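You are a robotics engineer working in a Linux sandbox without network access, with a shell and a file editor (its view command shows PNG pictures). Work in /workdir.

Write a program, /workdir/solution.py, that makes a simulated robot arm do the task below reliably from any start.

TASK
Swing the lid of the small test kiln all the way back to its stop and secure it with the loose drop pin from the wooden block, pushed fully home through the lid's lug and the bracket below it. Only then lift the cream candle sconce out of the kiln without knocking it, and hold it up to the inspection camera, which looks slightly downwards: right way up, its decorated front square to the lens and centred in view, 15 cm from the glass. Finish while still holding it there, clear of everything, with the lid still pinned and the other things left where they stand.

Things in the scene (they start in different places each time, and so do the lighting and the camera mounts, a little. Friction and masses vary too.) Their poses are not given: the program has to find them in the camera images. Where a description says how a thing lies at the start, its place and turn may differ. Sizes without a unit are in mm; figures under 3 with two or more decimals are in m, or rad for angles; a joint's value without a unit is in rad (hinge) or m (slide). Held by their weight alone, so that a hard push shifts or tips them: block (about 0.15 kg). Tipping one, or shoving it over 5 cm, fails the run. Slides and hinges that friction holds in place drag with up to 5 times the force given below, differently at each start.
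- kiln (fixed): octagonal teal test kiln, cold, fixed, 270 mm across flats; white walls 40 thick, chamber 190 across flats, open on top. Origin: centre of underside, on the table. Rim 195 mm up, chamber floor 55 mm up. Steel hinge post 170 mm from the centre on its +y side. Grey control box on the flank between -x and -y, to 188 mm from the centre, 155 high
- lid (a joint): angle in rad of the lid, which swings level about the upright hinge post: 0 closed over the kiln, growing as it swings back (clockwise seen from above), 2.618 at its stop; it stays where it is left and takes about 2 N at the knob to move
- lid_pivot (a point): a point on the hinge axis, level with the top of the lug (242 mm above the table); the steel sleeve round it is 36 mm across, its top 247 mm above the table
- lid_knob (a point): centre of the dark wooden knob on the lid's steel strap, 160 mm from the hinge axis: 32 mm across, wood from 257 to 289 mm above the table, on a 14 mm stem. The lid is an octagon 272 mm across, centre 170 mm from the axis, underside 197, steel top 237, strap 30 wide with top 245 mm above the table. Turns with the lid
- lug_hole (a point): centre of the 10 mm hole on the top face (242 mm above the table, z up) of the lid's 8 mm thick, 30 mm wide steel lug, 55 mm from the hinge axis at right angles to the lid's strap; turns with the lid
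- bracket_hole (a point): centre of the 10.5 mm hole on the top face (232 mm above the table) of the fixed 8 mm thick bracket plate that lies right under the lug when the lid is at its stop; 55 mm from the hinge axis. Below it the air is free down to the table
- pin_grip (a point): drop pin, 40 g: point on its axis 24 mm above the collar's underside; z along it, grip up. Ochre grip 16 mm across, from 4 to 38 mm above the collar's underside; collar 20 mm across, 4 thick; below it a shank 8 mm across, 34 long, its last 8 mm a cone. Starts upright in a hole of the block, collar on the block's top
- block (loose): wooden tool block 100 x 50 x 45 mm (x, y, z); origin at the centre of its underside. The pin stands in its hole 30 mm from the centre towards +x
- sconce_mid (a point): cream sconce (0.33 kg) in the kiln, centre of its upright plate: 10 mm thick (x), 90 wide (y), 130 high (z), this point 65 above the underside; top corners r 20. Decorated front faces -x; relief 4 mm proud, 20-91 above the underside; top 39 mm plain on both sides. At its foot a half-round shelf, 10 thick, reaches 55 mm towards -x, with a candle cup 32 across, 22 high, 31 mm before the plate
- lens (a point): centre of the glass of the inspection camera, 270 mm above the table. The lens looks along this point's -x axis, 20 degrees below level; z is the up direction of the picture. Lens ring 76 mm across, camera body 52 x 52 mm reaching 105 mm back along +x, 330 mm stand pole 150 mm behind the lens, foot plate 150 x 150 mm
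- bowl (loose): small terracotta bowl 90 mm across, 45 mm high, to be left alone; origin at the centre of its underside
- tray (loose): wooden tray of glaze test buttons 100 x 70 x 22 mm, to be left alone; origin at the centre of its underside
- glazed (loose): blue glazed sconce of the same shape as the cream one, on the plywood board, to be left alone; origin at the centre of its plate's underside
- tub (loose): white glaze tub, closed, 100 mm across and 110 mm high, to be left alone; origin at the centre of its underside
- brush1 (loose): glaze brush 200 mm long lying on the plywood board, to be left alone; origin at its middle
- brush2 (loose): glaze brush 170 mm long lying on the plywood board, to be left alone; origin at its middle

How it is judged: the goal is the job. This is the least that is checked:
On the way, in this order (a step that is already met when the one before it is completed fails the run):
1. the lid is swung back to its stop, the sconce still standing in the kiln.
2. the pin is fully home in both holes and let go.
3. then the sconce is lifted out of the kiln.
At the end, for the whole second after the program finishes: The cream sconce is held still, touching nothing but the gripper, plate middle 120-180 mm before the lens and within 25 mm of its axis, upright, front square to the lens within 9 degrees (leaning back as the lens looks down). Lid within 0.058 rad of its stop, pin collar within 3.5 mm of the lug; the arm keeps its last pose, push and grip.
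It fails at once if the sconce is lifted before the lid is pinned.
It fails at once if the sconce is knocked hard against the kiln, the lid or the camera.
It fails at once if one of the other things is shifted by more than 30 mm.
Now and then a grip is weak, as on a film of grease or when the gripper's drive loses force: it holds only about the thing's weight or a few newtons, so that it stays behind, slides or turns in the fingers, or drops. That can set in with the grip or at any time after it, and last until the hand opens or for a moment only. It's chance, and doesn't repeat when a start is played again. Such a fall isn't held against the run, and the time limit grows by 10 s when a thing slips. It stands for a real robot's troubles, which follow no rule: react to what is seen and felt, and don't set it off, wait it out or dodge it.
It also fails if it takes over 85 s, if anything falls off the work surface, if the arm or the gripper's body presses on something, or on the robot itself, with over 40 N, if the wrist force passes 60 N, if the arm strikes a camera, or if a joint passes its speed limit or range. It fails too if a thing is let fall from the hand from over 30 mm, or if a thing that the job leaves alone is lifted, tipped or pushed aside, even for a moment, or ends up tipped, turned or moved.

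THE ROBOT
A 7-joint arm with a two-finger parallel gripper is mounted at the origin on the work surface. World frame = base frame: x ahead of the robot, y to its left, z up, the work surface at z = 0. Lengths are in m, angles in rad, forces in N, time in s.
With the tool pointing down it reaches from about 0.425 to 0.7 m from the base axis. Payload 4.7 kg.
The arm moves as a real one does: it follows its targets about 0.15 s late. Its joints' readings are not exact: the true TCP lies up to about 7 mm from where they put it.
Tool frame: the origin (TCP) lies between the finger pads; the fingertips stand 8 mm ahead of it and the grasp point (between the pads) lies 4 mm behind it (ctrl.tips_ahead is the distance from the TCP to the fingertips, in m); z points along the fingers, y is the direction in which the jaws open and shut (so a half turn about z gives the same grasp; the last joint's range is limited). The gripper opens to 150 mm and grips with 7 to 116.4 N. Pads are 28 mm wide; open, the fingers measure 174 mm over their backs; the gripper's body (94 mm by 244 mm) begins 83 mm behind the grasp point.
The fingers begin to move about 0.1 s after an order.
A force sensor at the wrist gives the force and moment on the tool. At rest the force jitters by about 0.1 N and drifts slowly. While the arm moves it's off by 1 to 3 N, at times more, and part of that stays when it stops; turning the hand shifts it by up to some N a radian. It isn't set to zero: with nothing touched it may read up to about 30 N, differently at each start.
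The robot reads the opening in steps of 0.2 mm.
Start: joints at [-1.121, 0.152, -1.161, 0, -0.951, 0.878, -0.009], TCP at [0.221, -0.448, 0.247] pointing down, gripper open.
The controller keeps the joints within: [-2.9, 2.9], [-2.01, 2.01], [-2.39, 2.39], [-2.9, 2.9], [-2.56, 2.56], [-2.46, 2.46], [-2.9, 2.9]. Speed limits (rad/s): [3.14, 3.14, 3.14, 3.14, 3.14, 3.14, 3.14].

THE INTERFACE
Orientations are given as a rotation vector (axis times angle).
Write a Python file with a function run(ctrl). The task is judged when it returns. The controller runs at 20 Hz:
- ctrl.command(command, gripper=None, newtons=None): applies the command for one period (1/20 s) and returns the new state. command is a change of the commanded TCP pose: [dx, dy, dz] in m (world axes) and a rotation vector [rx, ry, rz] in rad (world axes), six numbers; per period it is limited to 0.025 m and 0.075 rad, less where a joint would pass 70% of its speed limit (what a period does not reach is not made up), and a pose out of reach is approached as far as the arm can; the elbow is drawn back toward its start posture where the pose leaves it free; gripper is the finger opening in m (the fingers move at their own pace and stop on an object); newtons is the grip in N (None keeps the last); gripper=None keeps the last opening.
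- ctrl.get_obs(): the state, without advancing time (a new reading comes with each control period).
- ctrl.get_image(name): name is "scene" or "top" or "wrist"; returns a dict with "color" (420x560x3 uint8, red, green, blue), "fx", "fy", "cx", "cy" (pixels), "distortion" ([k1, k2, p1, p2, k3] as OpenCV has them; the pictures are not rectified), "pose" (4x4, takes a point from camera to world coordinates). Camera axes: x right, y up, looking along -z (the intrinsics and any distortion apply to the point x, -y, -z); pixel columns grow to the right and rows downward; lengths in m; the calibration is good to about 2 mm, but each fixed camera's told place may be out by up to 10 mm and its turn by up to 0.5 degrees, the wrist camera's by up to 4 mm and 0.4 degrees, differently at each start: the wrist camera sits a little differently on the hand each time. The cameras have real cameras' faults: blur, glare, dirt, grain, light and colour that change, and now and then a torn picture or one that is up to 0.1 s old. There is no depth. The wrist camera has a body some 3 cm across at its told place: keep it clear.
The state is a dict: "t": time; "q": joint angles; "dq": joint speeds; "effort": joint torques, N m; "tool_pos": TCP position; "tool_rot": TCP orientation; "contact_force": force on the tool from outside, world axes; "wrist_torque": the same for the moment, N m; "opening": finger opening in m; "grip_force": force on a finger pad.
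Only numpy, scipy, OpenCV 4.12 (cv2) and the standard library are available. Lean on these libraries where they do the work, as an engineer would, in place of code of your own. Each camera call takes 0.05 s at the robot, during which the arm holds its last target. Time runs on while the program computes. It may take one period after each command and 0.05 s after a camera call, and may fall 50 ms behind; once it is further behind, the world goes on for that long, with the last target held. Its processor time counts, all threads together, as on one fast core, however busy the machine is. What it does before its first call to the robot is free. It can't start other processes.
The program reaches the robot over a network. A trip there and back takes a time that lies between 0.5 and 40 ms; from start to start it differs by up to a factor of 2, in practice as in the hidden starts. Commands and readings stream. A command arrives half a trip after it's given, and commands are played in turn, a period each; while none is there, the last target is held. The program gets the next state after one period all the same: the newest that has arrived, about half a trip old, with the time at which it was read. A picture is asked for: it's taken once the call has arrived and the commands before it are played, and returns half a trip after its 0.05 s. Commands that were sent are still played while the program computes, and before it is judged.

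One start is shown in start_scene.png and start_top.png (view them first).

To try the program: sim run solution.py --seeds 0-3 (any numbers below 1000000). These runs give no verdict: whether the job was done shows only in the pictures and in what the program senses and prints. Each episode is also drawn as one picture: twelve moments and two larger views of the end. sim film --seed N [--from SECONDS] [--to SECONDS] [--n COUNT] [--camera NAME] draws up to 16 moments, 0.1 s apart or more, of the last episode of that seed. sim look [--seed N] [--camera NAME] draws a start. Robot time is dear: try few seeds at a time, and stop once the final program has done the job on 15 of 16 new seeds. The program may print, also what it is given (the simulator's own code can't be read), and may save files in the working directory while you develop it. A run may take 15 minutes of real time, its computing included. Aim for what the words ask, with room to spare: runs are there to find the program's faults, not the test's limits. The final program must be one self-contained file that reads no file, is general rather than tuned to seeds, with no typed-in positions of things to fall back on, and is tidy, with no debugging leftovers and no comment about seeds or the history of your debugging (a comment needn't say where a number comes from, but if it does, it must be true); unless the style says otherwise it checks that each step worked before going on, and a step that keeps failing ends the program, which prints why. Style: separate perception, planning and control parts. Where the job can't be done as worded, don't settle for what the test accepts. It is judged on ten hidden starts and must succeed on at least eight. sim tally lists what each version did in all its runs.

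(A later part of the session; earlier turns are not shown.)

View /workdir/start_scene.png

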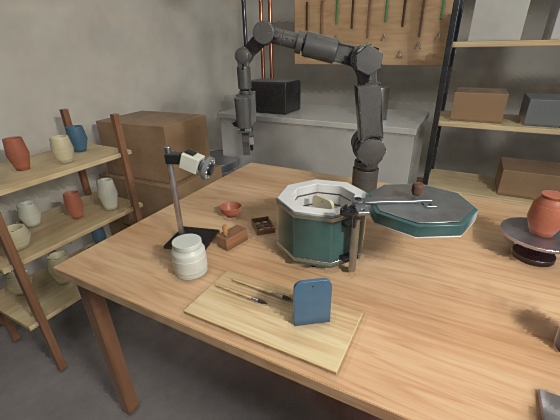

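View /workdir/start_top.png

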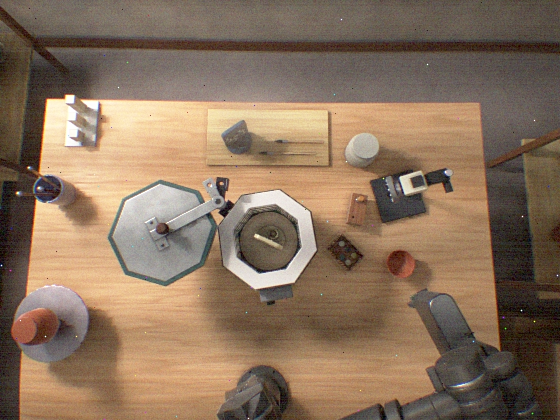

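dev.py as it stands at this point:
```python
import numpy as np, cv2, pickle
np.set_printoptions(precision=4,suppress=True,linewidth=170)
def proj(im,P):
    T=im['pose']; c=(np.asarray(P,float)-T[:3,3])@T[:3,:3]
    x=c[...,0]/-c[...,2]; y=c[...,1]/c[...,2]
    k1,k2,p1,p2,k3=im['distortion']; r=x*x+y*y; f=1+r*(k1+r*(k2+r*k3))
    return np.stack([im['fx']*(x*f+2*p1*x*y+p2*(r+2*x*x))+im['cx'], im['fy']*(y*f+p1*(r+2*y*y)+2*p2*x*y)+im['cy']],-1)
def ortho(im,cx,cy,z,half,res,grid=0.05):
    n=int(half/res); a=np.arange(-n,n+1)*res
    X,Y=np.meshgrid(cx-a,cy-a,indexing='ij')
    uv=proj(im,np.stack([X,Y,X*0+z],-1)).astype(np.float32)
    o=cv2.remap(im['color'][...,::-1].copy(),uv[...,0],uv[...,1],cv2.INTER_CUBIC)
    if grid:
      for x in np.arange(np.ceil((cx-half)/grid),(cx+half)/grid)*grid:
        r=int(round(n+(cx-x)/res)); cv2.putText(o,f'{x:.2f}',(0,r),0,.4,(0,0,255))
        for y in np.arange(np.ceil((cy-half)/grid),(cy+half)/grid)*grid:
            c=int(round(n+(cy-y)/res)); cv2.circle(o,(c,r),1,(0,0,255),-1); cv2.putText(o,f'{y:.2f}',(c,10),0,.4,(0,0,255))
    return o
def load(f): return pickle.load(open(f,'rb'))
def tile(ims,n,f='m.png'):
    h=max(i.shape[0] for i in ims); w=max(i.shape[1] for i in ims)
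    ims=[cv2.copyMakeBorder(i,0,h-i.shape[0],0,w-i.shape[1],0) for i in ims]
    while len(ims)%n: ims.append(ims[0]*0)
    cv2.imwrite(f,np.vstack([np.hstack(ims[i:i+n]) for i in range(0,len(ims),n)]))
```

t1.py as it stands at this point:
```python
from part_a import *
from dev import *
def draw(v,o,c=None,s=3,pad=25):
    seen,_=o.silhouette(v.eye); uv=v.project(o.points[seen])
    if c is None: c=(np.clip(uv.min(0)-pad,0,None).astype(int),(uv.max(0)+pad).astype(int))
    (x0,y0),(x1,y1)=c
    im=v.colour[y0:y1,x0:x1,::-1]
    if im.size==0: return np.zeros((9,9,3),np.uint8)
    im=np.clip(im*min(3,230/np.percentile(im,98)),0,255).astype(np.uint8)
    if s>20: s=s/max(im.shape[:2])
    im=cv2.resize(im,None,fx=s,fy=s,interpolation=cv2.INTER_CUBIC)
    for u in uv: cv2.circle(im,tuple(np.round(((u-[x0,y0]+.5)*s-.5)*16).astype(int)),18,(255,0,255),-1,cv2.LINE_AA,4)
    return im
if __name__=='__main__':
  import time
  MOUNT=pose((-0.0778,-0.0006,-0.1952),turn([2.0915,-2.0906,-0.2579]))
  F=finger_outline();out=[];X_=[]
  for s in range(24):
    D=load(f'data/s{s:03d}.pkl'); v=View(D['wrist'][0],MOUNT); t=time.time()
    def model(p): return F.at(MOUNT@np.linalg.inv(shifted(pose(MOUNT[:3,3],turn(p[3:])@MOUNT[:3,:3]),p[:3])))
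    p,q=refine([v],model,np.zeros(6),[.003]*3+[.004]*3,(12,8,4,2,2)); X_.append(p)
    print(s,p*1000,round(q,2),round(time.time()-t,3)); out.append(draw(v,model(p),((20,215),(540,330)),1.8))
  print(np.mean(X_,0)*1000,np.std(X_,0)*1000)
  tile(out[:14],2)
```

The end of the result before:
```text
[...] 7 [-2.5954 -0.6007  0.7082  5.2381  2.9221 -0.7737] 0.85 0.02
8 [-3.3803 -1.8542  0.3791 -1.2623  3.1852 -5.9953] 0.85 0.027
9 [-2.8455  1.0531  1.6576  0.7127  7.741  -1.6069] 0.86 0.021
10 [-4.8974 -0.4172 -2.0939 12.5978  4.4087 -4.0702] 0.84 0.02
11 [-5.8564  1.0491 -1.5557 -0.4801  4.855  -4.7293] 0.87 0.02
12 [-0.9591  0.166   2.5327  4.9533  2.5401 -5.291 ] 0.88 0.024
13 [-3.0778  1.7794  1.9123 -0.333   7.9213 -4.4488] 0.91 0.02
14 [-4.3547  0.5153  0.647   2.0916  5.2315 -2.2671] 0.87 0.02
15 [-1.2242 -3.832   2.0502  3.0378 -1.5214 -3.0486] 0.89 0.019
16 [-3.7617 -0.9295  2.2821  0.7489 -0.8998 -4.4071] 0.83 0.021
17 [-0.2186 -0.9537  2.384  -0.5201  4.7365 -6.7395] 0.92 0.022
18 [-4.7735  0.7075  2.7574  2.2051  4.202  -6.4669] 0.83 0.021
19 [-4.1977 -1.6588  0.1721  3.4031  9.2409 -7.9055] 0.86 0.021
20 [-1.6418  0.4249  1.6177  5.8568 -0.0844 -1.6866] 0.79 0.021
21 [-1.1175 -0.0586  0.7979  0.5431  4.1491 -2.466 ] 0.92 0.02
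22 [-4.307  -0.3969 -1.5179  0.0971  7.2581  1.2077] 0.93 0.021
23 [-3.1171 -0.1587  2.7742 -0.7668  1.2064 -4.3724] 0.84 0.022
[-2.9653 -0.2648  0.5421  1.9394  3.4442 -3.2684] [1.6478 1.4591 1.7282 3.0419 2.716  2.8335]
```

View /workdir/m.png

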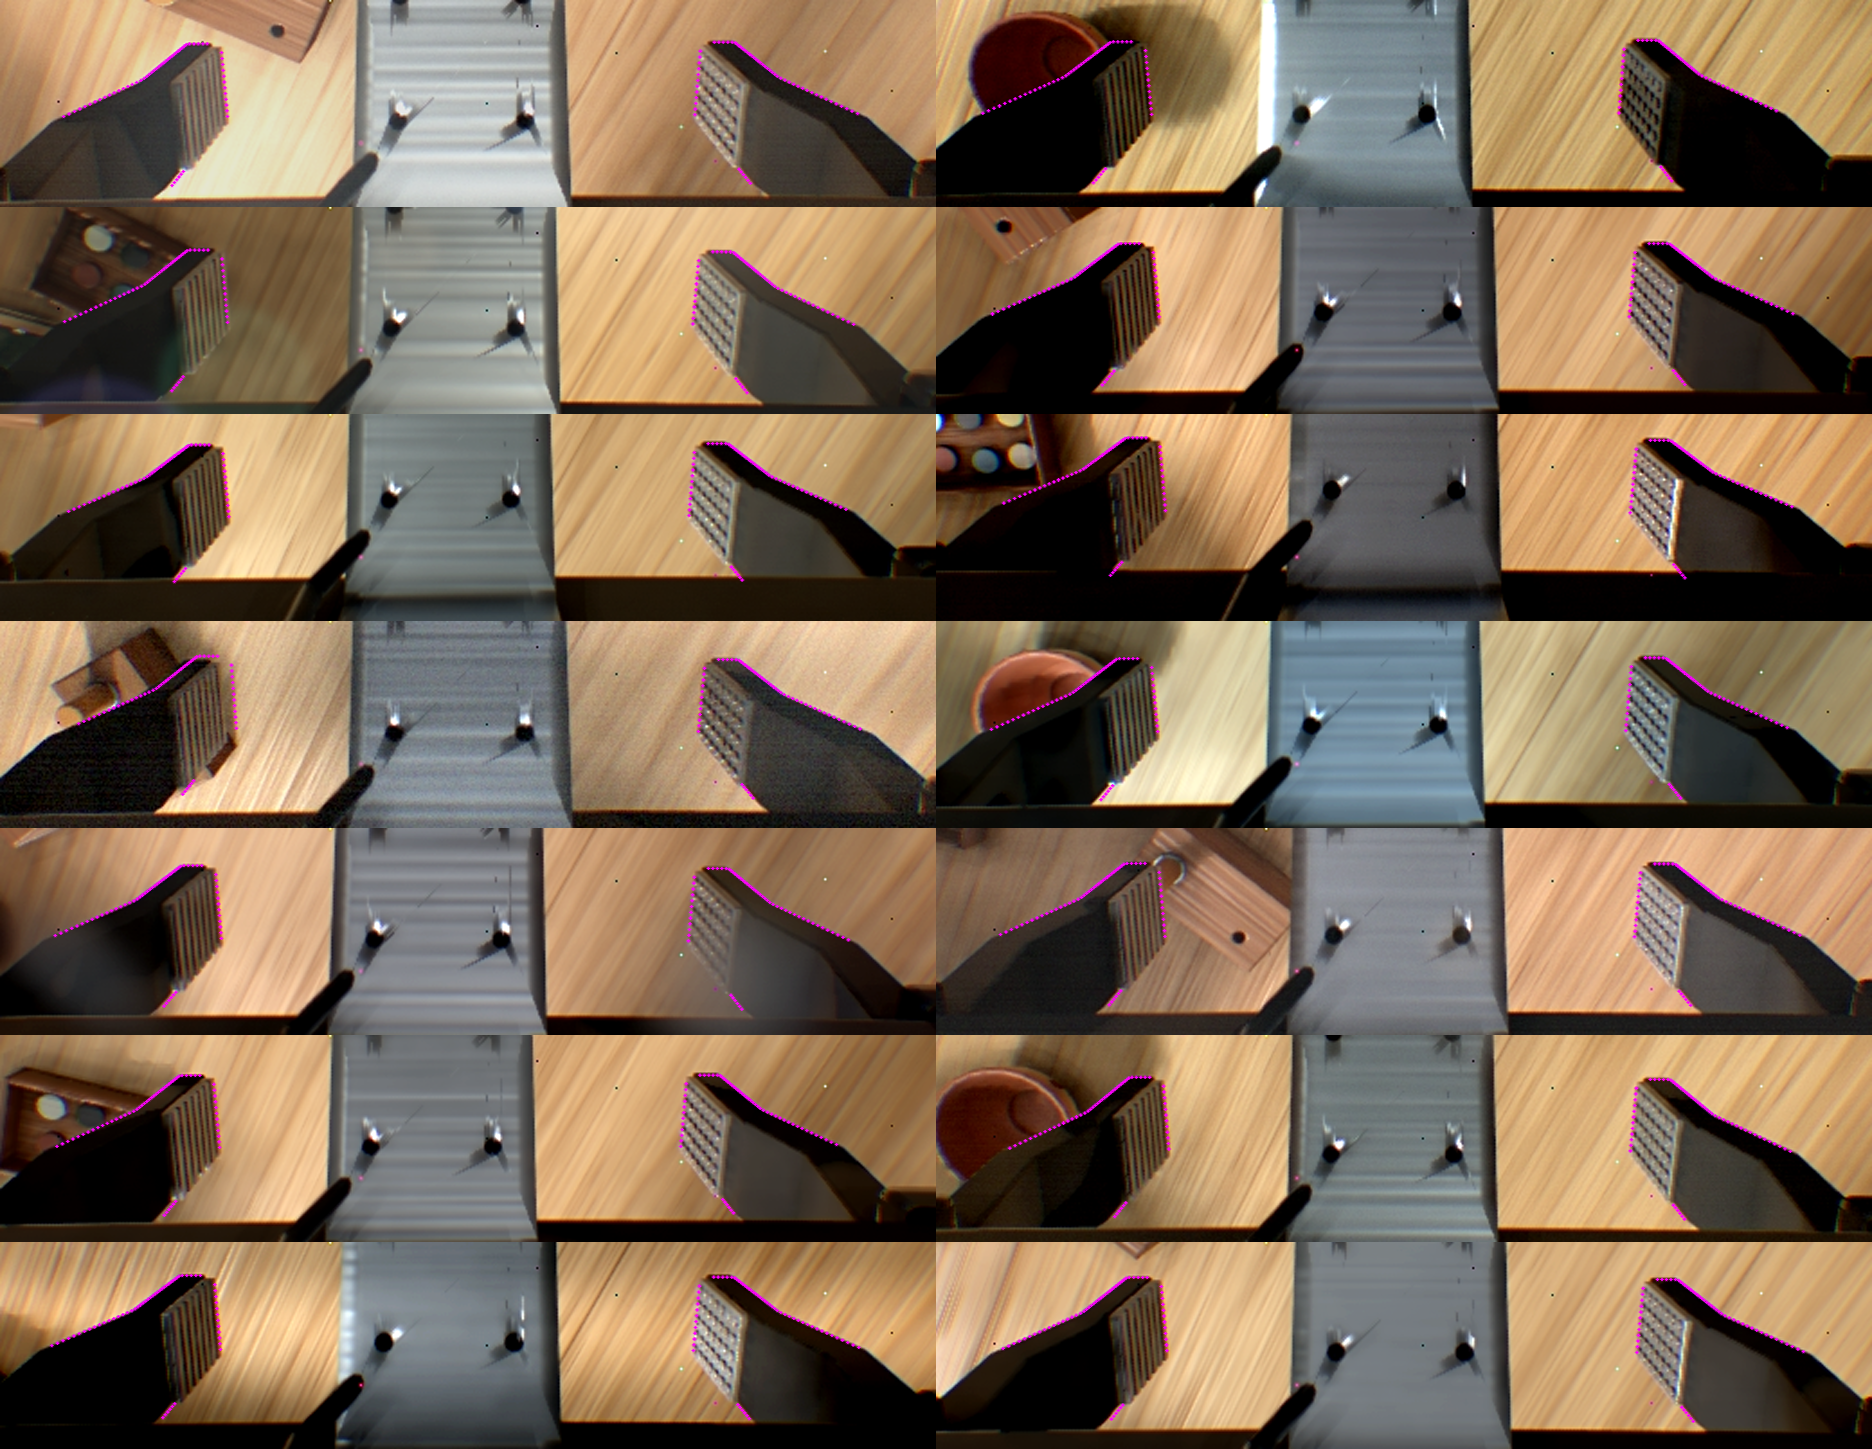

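```bash
cd /workdir; cat > part_b.py <<'E'

# ---------------------------------------------------------------- perception: the things

RIM, FIXTURE, LID, LUG = rim_outline(), fixture_outline(), lid_outline(), lug_outline()
PIN, BLOCK, STAND, FINGERS = pin_outline(), block_outline(), stand_outline(), finger_outline()
PLATE, SHELF = sconce_outline(), shelf_outline()
BLOCK_WITH_PIN = BLOCK + PIN[::4].at(pose((PIN_OFFSET, 0, BLOCK_TOP)))
WORK_CENTRE, WORK_HALF = (0.55, 0.0, 0.0), (0.30, 0.62)


def angles(count, centre=0.0, half=np.pi):
    return centre + np.linspace(-half, half, count, endpoint=half < np.pi)


def kiln_model(hinge):
    """hinge is (x, y, z, yaw, lid angle)."""
    return FIXTURE.at(level_pose(*hinge[:4])) + LID.at(lid_frame(hinge, hinge[4]))


def best_of(fits):
    return max(fits, key=lambda fit: fit[1])


def find_kiln(view):
    """Hinge place, kiln yaw and lid angle from the overhead view."""
    place = search(view, RIM, WORK_CENTRE, WORK_HALF, angles(9, 0, np.pi / 9), 0.006)[0]
    place, _ = refine([view], level_model(RIM), place, (0.01, 0.01, 1e-5, 0.1))
    guesses = []
    for yaw in place[3] + angles(8):
        foot = place[:3] + HINGE_OFFSET * heading(yaw + np.pi / 2)
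        fixed = view.support(FIXTURE.at(level_pose(*foot, yaw)))
        guesses += [(np.r_[foot, yaw, angle], fixed + view.support(LID[::3].at(lid_frame((*foot, yaw), angle))))
                    for angle in np.linspace(0, LID_STOP, 66)]
    guesses.sort(key=lambda guess: -guess[1])
    return best_of([refine([view], kiln_model, guess, (0.01, 0.01, 0.003, 0.05, 0.1))
                    for guess, _ in guesses[:3]])


def find_all(view, outline, cell, yaw_count, count):
    """Likely places of a level thing on the work surface, the best first."""
    places = search(view, outline, WORK_CENTRE, WORK_HALF, angles(yaw_count), cell, count)
    fits = [refine([view], level_model(outline), place, (0.01, 0.01, 0.003, 0.1), (3, 2, 2))
            for place in places]
    return sorted(fits, key=lambda fit: -fit[1])
E
cat > t2.py <<'E'
exec(open('part_a.py').read());exec(open('part_b.py').read())
from t1 import draw
from dev import *
import time
o1=[];o2=[];o3=[];res={}
for s in range(24):
    D=load(f'data/s{s:03d}.pkl'); sh=dict(D['top'][0]); sh['color']=np.median([i['color'] for i in D['top']],0).astype(np.uint8); v=View(sh); t=time.time()
    k,q=find_kiln(v); t1=time.time()
    S=find_all(v,STAND,.006,48,2); t2=time.time()
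    B=find_all(v,BLOCK_WITH_PIN,.004,36,6); t3=time.time()
    hole=apply(lid_frame(k,LID_STOP),[LUG_ARM,0,0]); pin=apply(level_pose(*B[0][0]),[.03,0,0])
    res[s]=(k,S[0][0],B[0][0])
    print(s,k,round(q,2),'r %.3f'%np.hypot(*hole[:2]),S[0][0],[round(x[1],2) for x in S],B[0][0],[round(x[1],2) for x in B[:4]],'dl %.3f dk %.3f'%(np.linalg.norm(pin[:2]-S[0][0][:2]),np.linalg.norm(pin[:2]-kiln_frame(k)[:2,3])),np.round([t1-t,t2-t1,t3-t2],2))
    o1.append(draw(v,kiln_model(k),s=480,pad=8));o2.append(draw(v,STAND.at(level_pose(*S[0][0])),s=240,pad=8));o3.append(draw(v,BLOCK_WITH_PIN.at(level_pose(*B[0][0])),s=240,pad=8))
tile(o1,4);tile(o2+o3,8,'m2.png');pickle.dump(res,open('data/top.pkl','wb'))
E
python3 t2.py
```

View /workdir/m.png

View /workdir/m2.png

```text
0 [ 0.6318  0.2317 -0.0033 -0.661   2.0542] 0.75 r 0.722 [ 0.5512 -0.4246 -0.0027 -1.3655] [0.68, 0.39] [ 0.3351 -0.3618  0.001   0.0244] [0.51, 0.49, 0.44, 0.44] dl 0.197 dk 0.486 [0.29 0.14 0.13]
1 [ 0.4785  0.2827 -0.0089 -0.3917  2.0588] 0.75 r 0.607 [ 0.5523 -0.3835 -0.0274 -1.6845] [0.65, 0.21] [ 0.7361 -0.3048 -0.0005  0.608 ] [0.53, 0.52, 0.51, 0.5] dl 0.229 dk 0.540 [0.28 0.11 0.12]
2 [ 0.5542  0.0605 -0.0038 -0.6352  1.9115] 0.79 r 0.611 [ 0.4988 -0.4601 -0.0017 -1.6109] [0.69, 0.45] [ 0.3975 -0.2732  0.0001 -0.049 ] [0.58, 0.54, 0.5, 0.41] dl 0.199 dk 0.200 [0.28 0.13 0.11]
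3 [ 0.5638  0.2463 -0.0041 -0.5011  2.1501] 0.74 r 0.666 [ 0.5724 -0.4431 -0.0009 -1.6118] [0.58, 0.34] [ 0.5271 -0.6031 -0.0067  3.1539] [0.54, 0.48, 0.47, 0.44] dl 0.177 dk 0.701 [0.27 0.11 0.12]
4 [ 0.6051  0.2596 -0.0143 -0.6468  2.2291] 0.77 r 0.707 [ 0.5088 -0.3432 -0.0009 -1.6154] [0.61, 0.37] [ 0.5647  0.3315 -0.0006 -0.0331] [0.35, 0.32, 0.31, 0.3] dl 0.679 dk 0.226 [0.27 0.12 0.12]
5 [ 0.6067  0.1727 -0.0137 -0.5893  1.7811] 0.7 r 0.683 [ 0.5354 -0.4663 -0.0617 -1.5884] [0.63, 0.4] [ 0.5708 -0.5255 -0.0006 -1.6141] [0.52, 0.45, 0.44, 0.36] dl 0.096 dk 0.590 [0.27 0.13 0.12]
6 [ 0.5786  0.2288 -0.0076 -0.5519  2.1193] 0.81 r 0.673 [ 0.4988 -0.4084 -0.0075 -1.8566] [0.62, 0.33] [ 0.6288 -0.1868 -0.0003 -2.8665] [0.52, 0.51, 0.49, 0.41] dl 0.236 dk 0.300 [0.3  0.14 0.13]
7 [ 0.6074  0.2153 -0.008  -0.5929  2.1857] 0.81 r 0.695 [ 0.523  -0.401  -0.0367 -1.7326] [0.63, 0.4] [ 0.5155  0.2698 -0.0015  2.7505] [0.47, 0.44, 0.4, 0.37] dl 0.683 dk 0.208 [0.29 0.12 0.12]
8 [ 0.5298  0.2557 -0.0057 -0.443   1.8135] 0.77 r 0.640 [ 0.4708 -0.4898 -0.0026 -1.7628] [0.65, 0.47] [0.5235 0.2947 0.0006 2.7945] [0.5, 0.49, 0.47, 0.46] dl 0.795 dk 0.206 [0.27 0.12 0.13]
9 [ 0.6193  0.1083 -0.007  -0.4428  1.7801] 0.63 r 0.683 [ 0.5626 -0.4572 -0.0024 -1.8749] [0.6, 0.34] [ 0.5156 -0.3161 -0.0563 -2.9968] [0.54, 0.51, 0.5, 0.49] dl 0.157 dk 0.282 [0.29 0.12 0.13]
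10 [ 0.5483  0.2087 -0.0081 -0.6192  1.9954] 0.78 r 0.636 [ 0.5404 -0.4751 -0.0043 -1.5297] [0.66, 0.48] [ 0.5428  0.2492 -0.0003 -0.6237] [0.58, 0.55, 0.42, 0.4] dl 0.707 dk 0.200 [0.31 0.13 0.13]
11 [ 0.5738  0.2401 -0.0051 -0.6559  0.0156] 0.4 r 0.670 [ 0.4394 -0.5704 -0.0437 -1.4607] [0.62, 0.27] [ 0.6101 -0.2187  0.0009  0.0841] [0.49, 0.47, 0.46, 0.43] dl 0.407 dk 0.364 [0.29 0.13 0.13]
12 [ 0.611   0.2199 -0.0067 -0.6161  2.2418] 0.8 r 0.700 [ 0.541  -0.4267 -0.0297 -1.8814] [0.58, 0.25] [ 0.599  -0.2084 -0.1336  1.1847] [0.51, 0.51, 0.5, 0.46] dl 0.256 dk 0.279 [0.29 0.12 0.12]
13 [ 0.5306  0.2572 -0.0013 -0.5894  2.2459] 0.81 r 0.638 [ 0.567  -0.4703 -0.0262 -1.8472] [0.62, 0.38] [ 0.5049  0.3004 -0.     -1.3038] [0.55, 0.54, 0.45, 0.44] dl 0.744 dk 0.173 [0.29 0.14 0.14]
14 [ 0.5511  0.2821 -0.004  -0.4179  1.9977] 0.79 r 0.671 [ 0.592  -0.4001 -0.001  -1.4806] [0.58, 0.35] [ 0.4404  0.3152  0.0004 -3.2043] [0.45, 0.43, 0.41, 0.4] dl 0.740 dk 0.203 [0.3  0.14 0.14]
15 [ 0.5865  0.2961 -0.0019 -0.6496  1.9959] 0.82 r 0.703 [ 0.5365 -0.509  -0.0511 -1.5365] [0.63, 0.5] [ 0.7975 -0.1204 -0.1198 -1.553 ] [0.49, 0.48, 0.47, 0.45] dl 0.444 dk 0.442 [0.31 0.13 0.13]
16 [ 0.6119  0.0877 -0.0054 -0.565   1.7796] 0.79 r 0.672 [ 0.6021 -0.4047 -0.0017 -1.8018] [0.56, 0.26] [ 0.4229 -0.2695 -0.0009  2.5057] [0.56, 0.52, 0.44, 0.43] dl 0.254 dk 0.231 [0.28 0.11 0.11]
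17 [ 0.5455  0.2195 -0.0079 -0.5584  2.1576] 0.81 r 0.639 [ 0.5381 -0.4379 -0.0248 -1.8437] [0.65, 0.37] [ 0.627  -0.1676 -0.0419  0.7877] [0.58, 0.57, 0.55, 0.48] dl 0.312 dk 0.294 [0.28 0.11 0.12]
18 [ 0.576   0.2246 -0.0123 -0.6382  2.0198] 0.66 r 0.667 [ 0.4949 -0.4523 -0.0195 -1.3244] [0.68, 0.45] [ 0.6679 -0.3284 -0.0028 -2.8491] [0.62, 0.51, 0.51, 0.49] dl 0.185 dk 0.456 [0.29 0.12 0.13]
19 [ 0.5784  0.237  -0.0116 -0.6366  1.9303] 0.82 r 0.674 [ 0.6505 -0.3539 -0.0394 -1.6443] [0.64, 0.37] [ 0.5759  0.2805 -0.      2.5021] [0.54, 0.52, 0.49, 0.42] dl 0.660 dk 0.212 [0.31 0.13 0.13]
20 [ 0.5771  0.2522 -0.0013 -0.5112  2.1425] 0.8 r 0.681 [ 0.4537 -0.5386 -0.0073 -1.6798] [0.64, 0.3] [ 0.8598  0.105  -0.118  -1.1865] [0.68, 0.67, 0.59, 0.38] dl 0.744 dk 0.378 [0.29 0.12 0.13]
21 [ 0.6377  0.226   0.0035 -0.6352  2.2826] 0.8 r 0.726 [ 0.5194 -0.4511 -0.0257 -1.2705] [0.74, 0.35] [ 0.6009 -0.5401  0.0005 -1.287 ] [0.55, 0.46, 0.46, 0.42] dl 0.148 dk 0.662 [0.28 0.12 0.13]
22 [ 0.4963  0.139  -0.005  -0.4777  1.7868] 0.75 r 0.569 [ 0.5787 -0.4587 -0.029  -1.6046] [0.67, 0.42] [ 0.8461  0.0478  0.0013 -1.2496] [0.53, 0.49, 0.47, 0.43] dl 0.552 dk 0.439 [0.28 0.12 0.12]
23 [ 0.5243  0.2659 -0.0042 -0.6339  2.1465] 0.75 r 0.635 [ 0.4964 -0.5369 -0.043  -1.8694] [0.67, 0.32] [ 0.8124  0.099  -0.     -1.0049] [0.52, 0.49, 0.47, 0.39] dl 0.695 dk 0.409 [0.3  0.12 0.13]
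```

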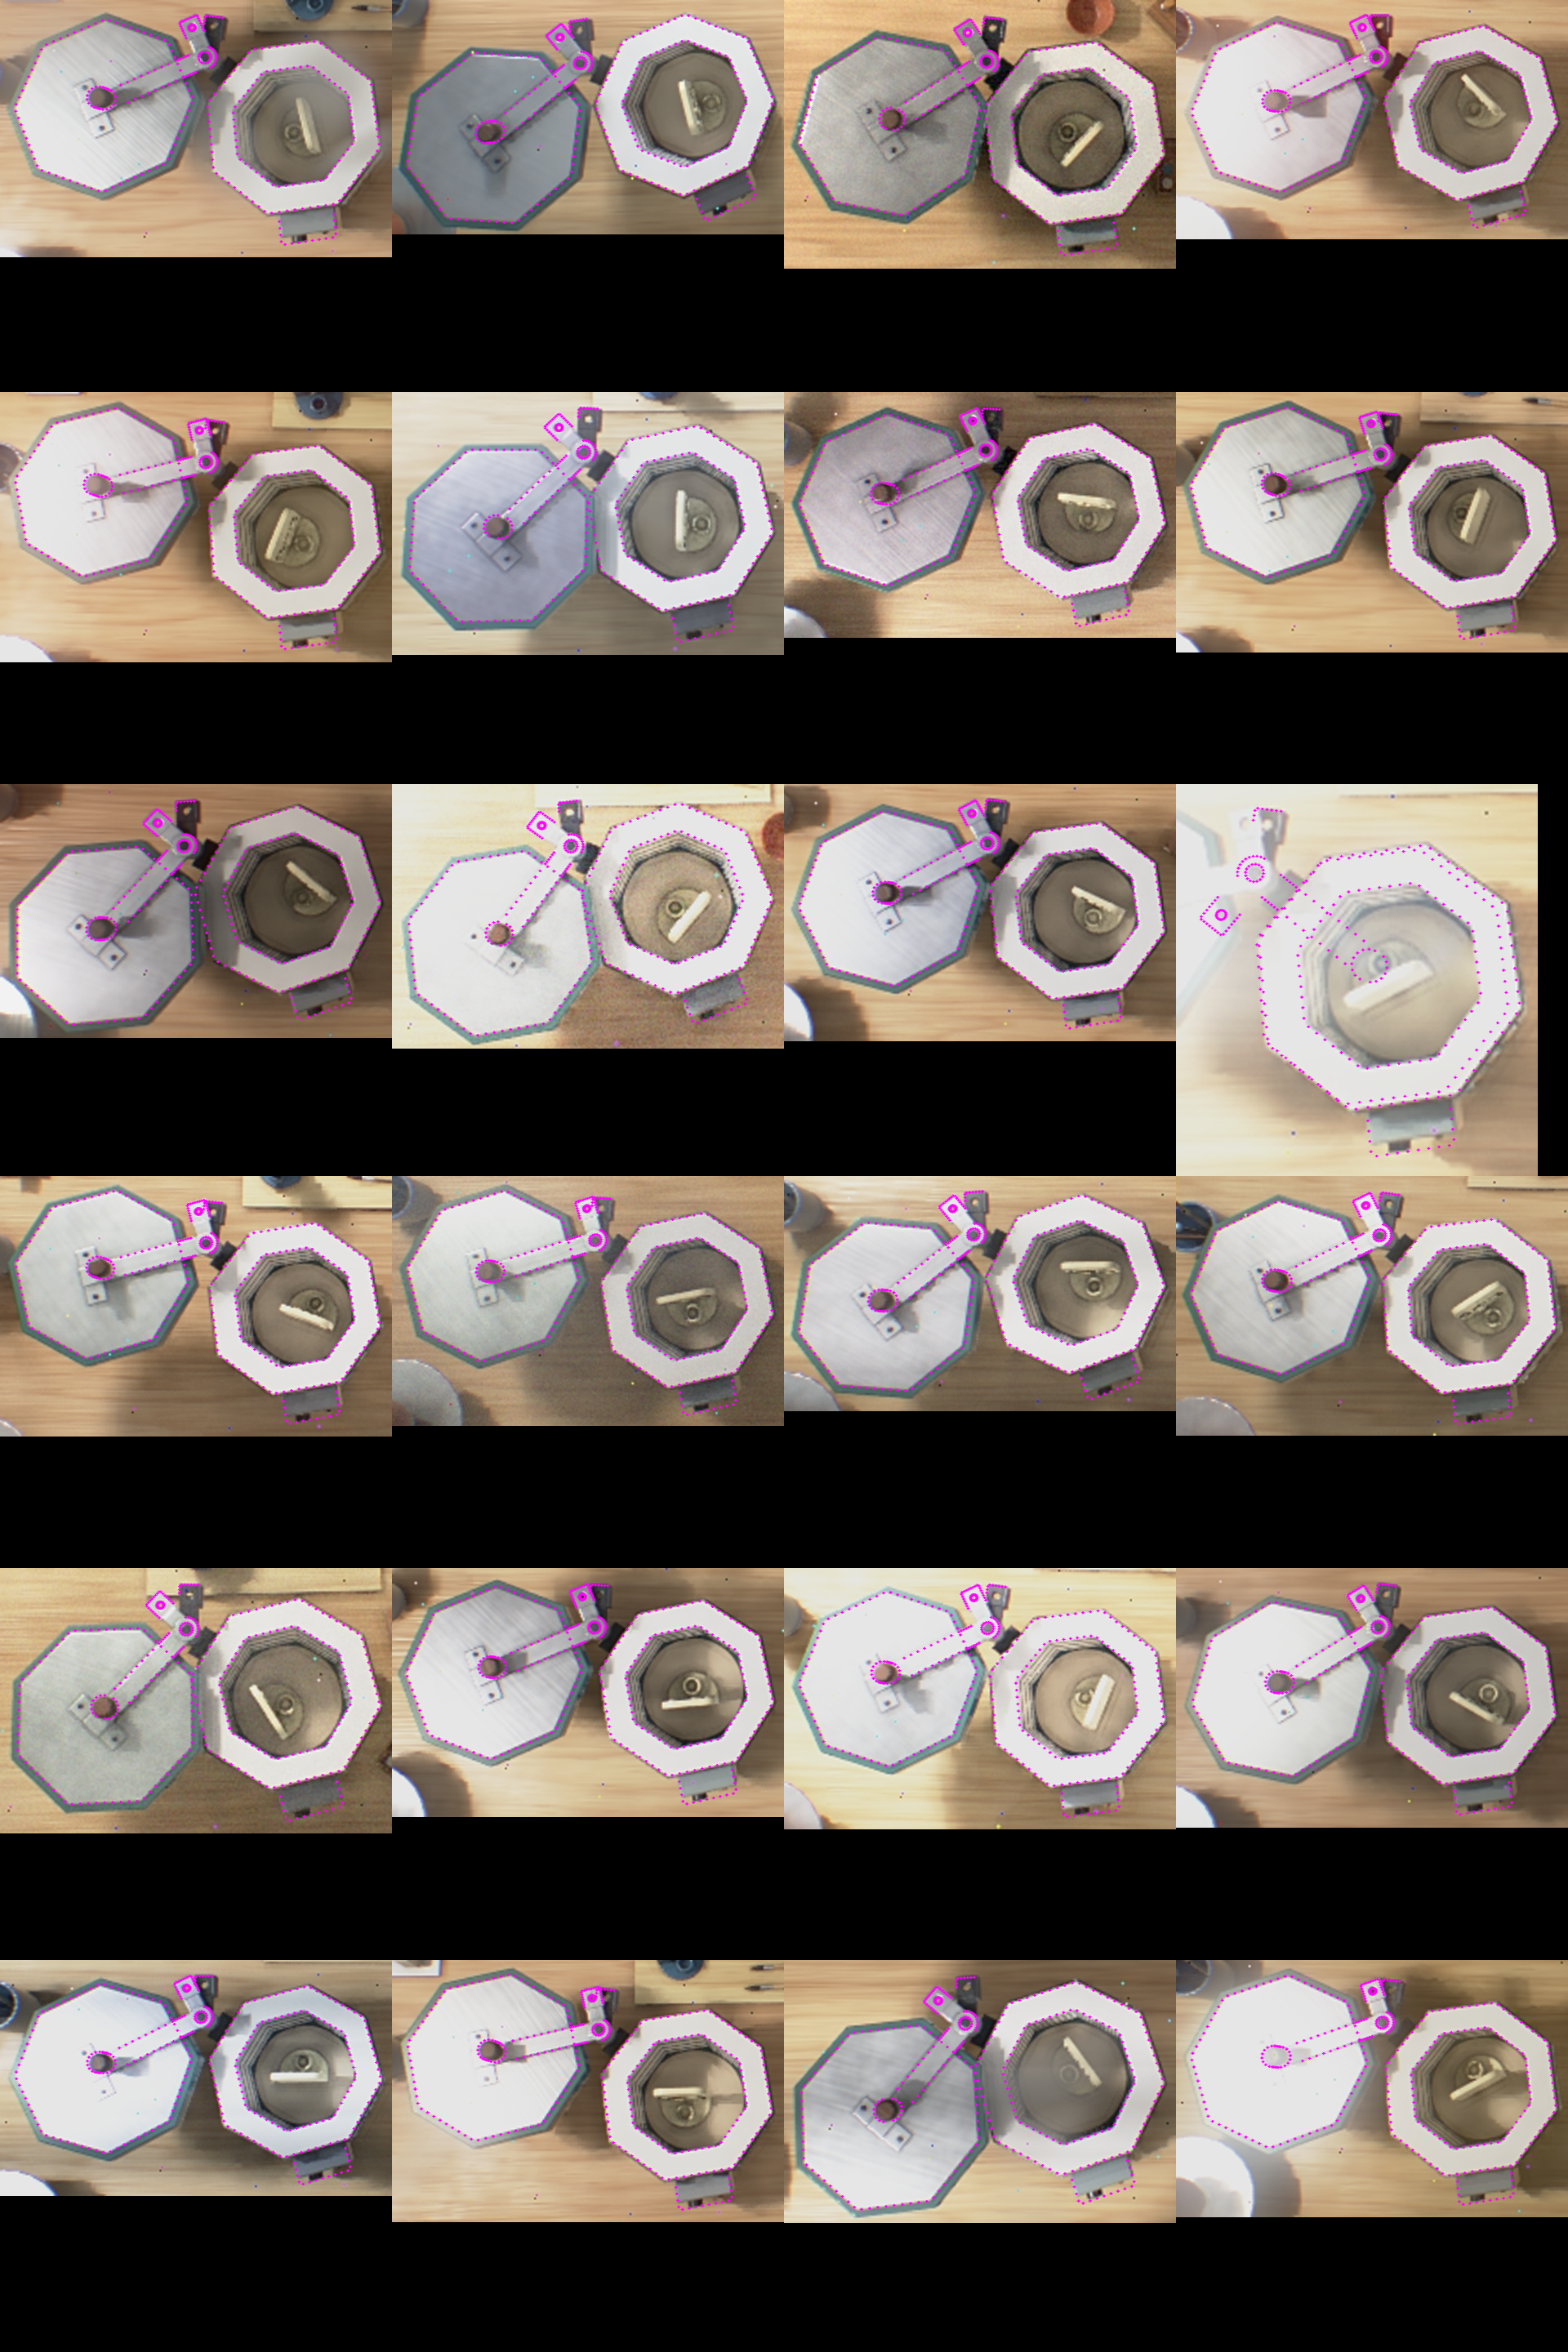

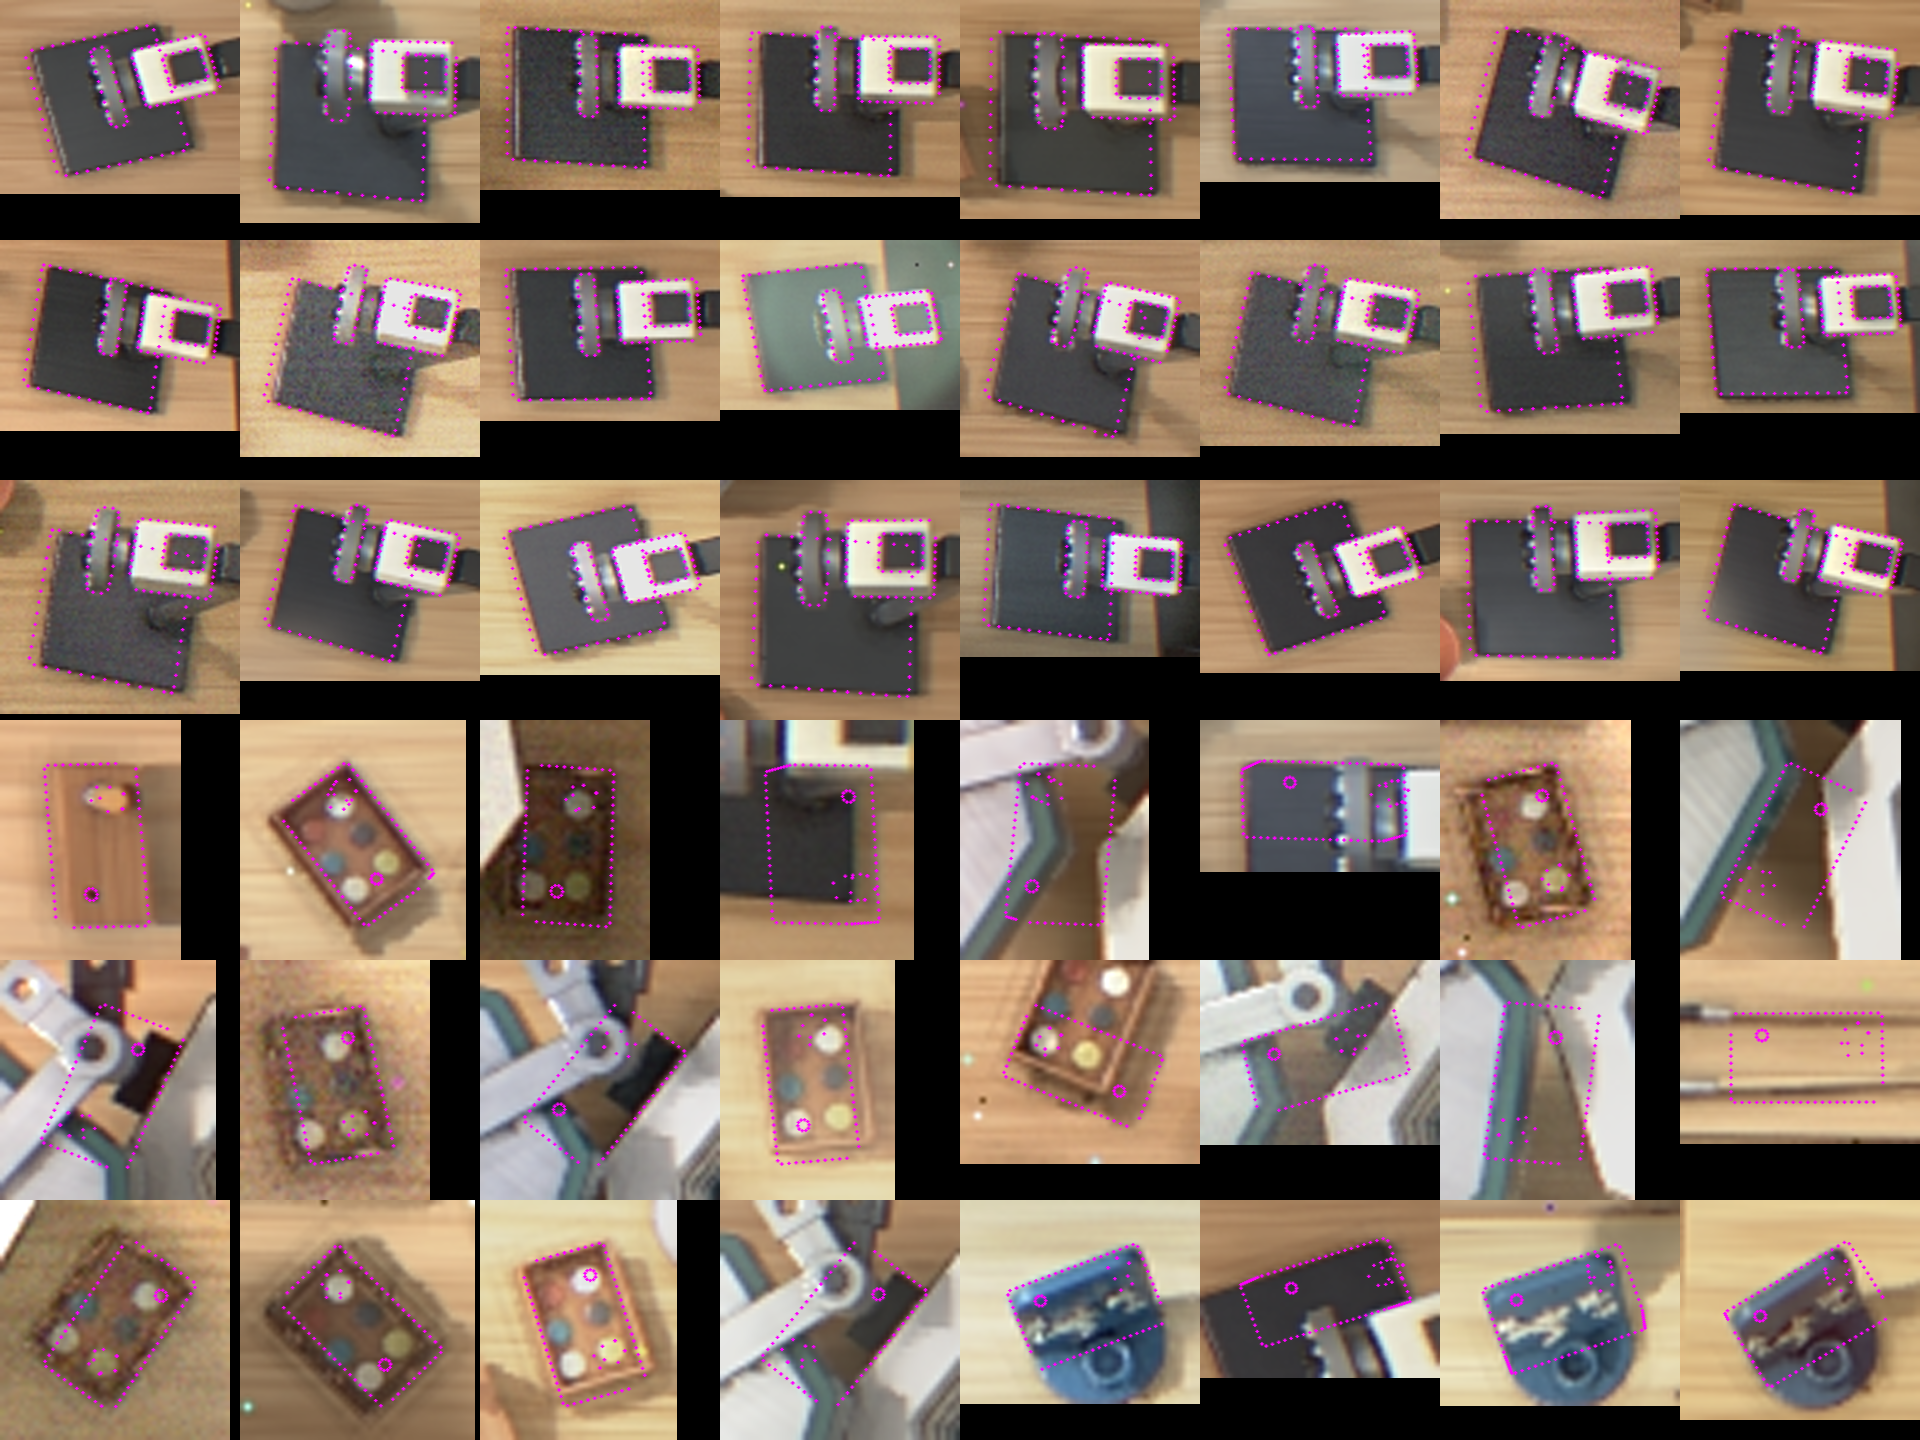

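```bash
cd /workdir; python3 -c "
from dev import *
out=[]
for s in range(24):
    D=load(f'data/s{s:03d}.pkl'); c=np.median([i['color'] for i in D['top']],0).astype(np.uint8)[140:320,290:430]
    f=np.log(cv2.GaussianBlur(cv2.medianBlur(c,3).astype(np.float32),(0,0),.7)+12)
    a=f[...,0]-f[...,1]; a=(a-np.median(a))*500+100
    out.append(cv2.resize(np.hstack([c[...,::-1],np.repeat(np.clip(a,0,255).astype(np.uint8)[...,None],3,2)]),None,fx=1.6,fy=1.6))
tile(out,4)"
```

View /workdir/m.png

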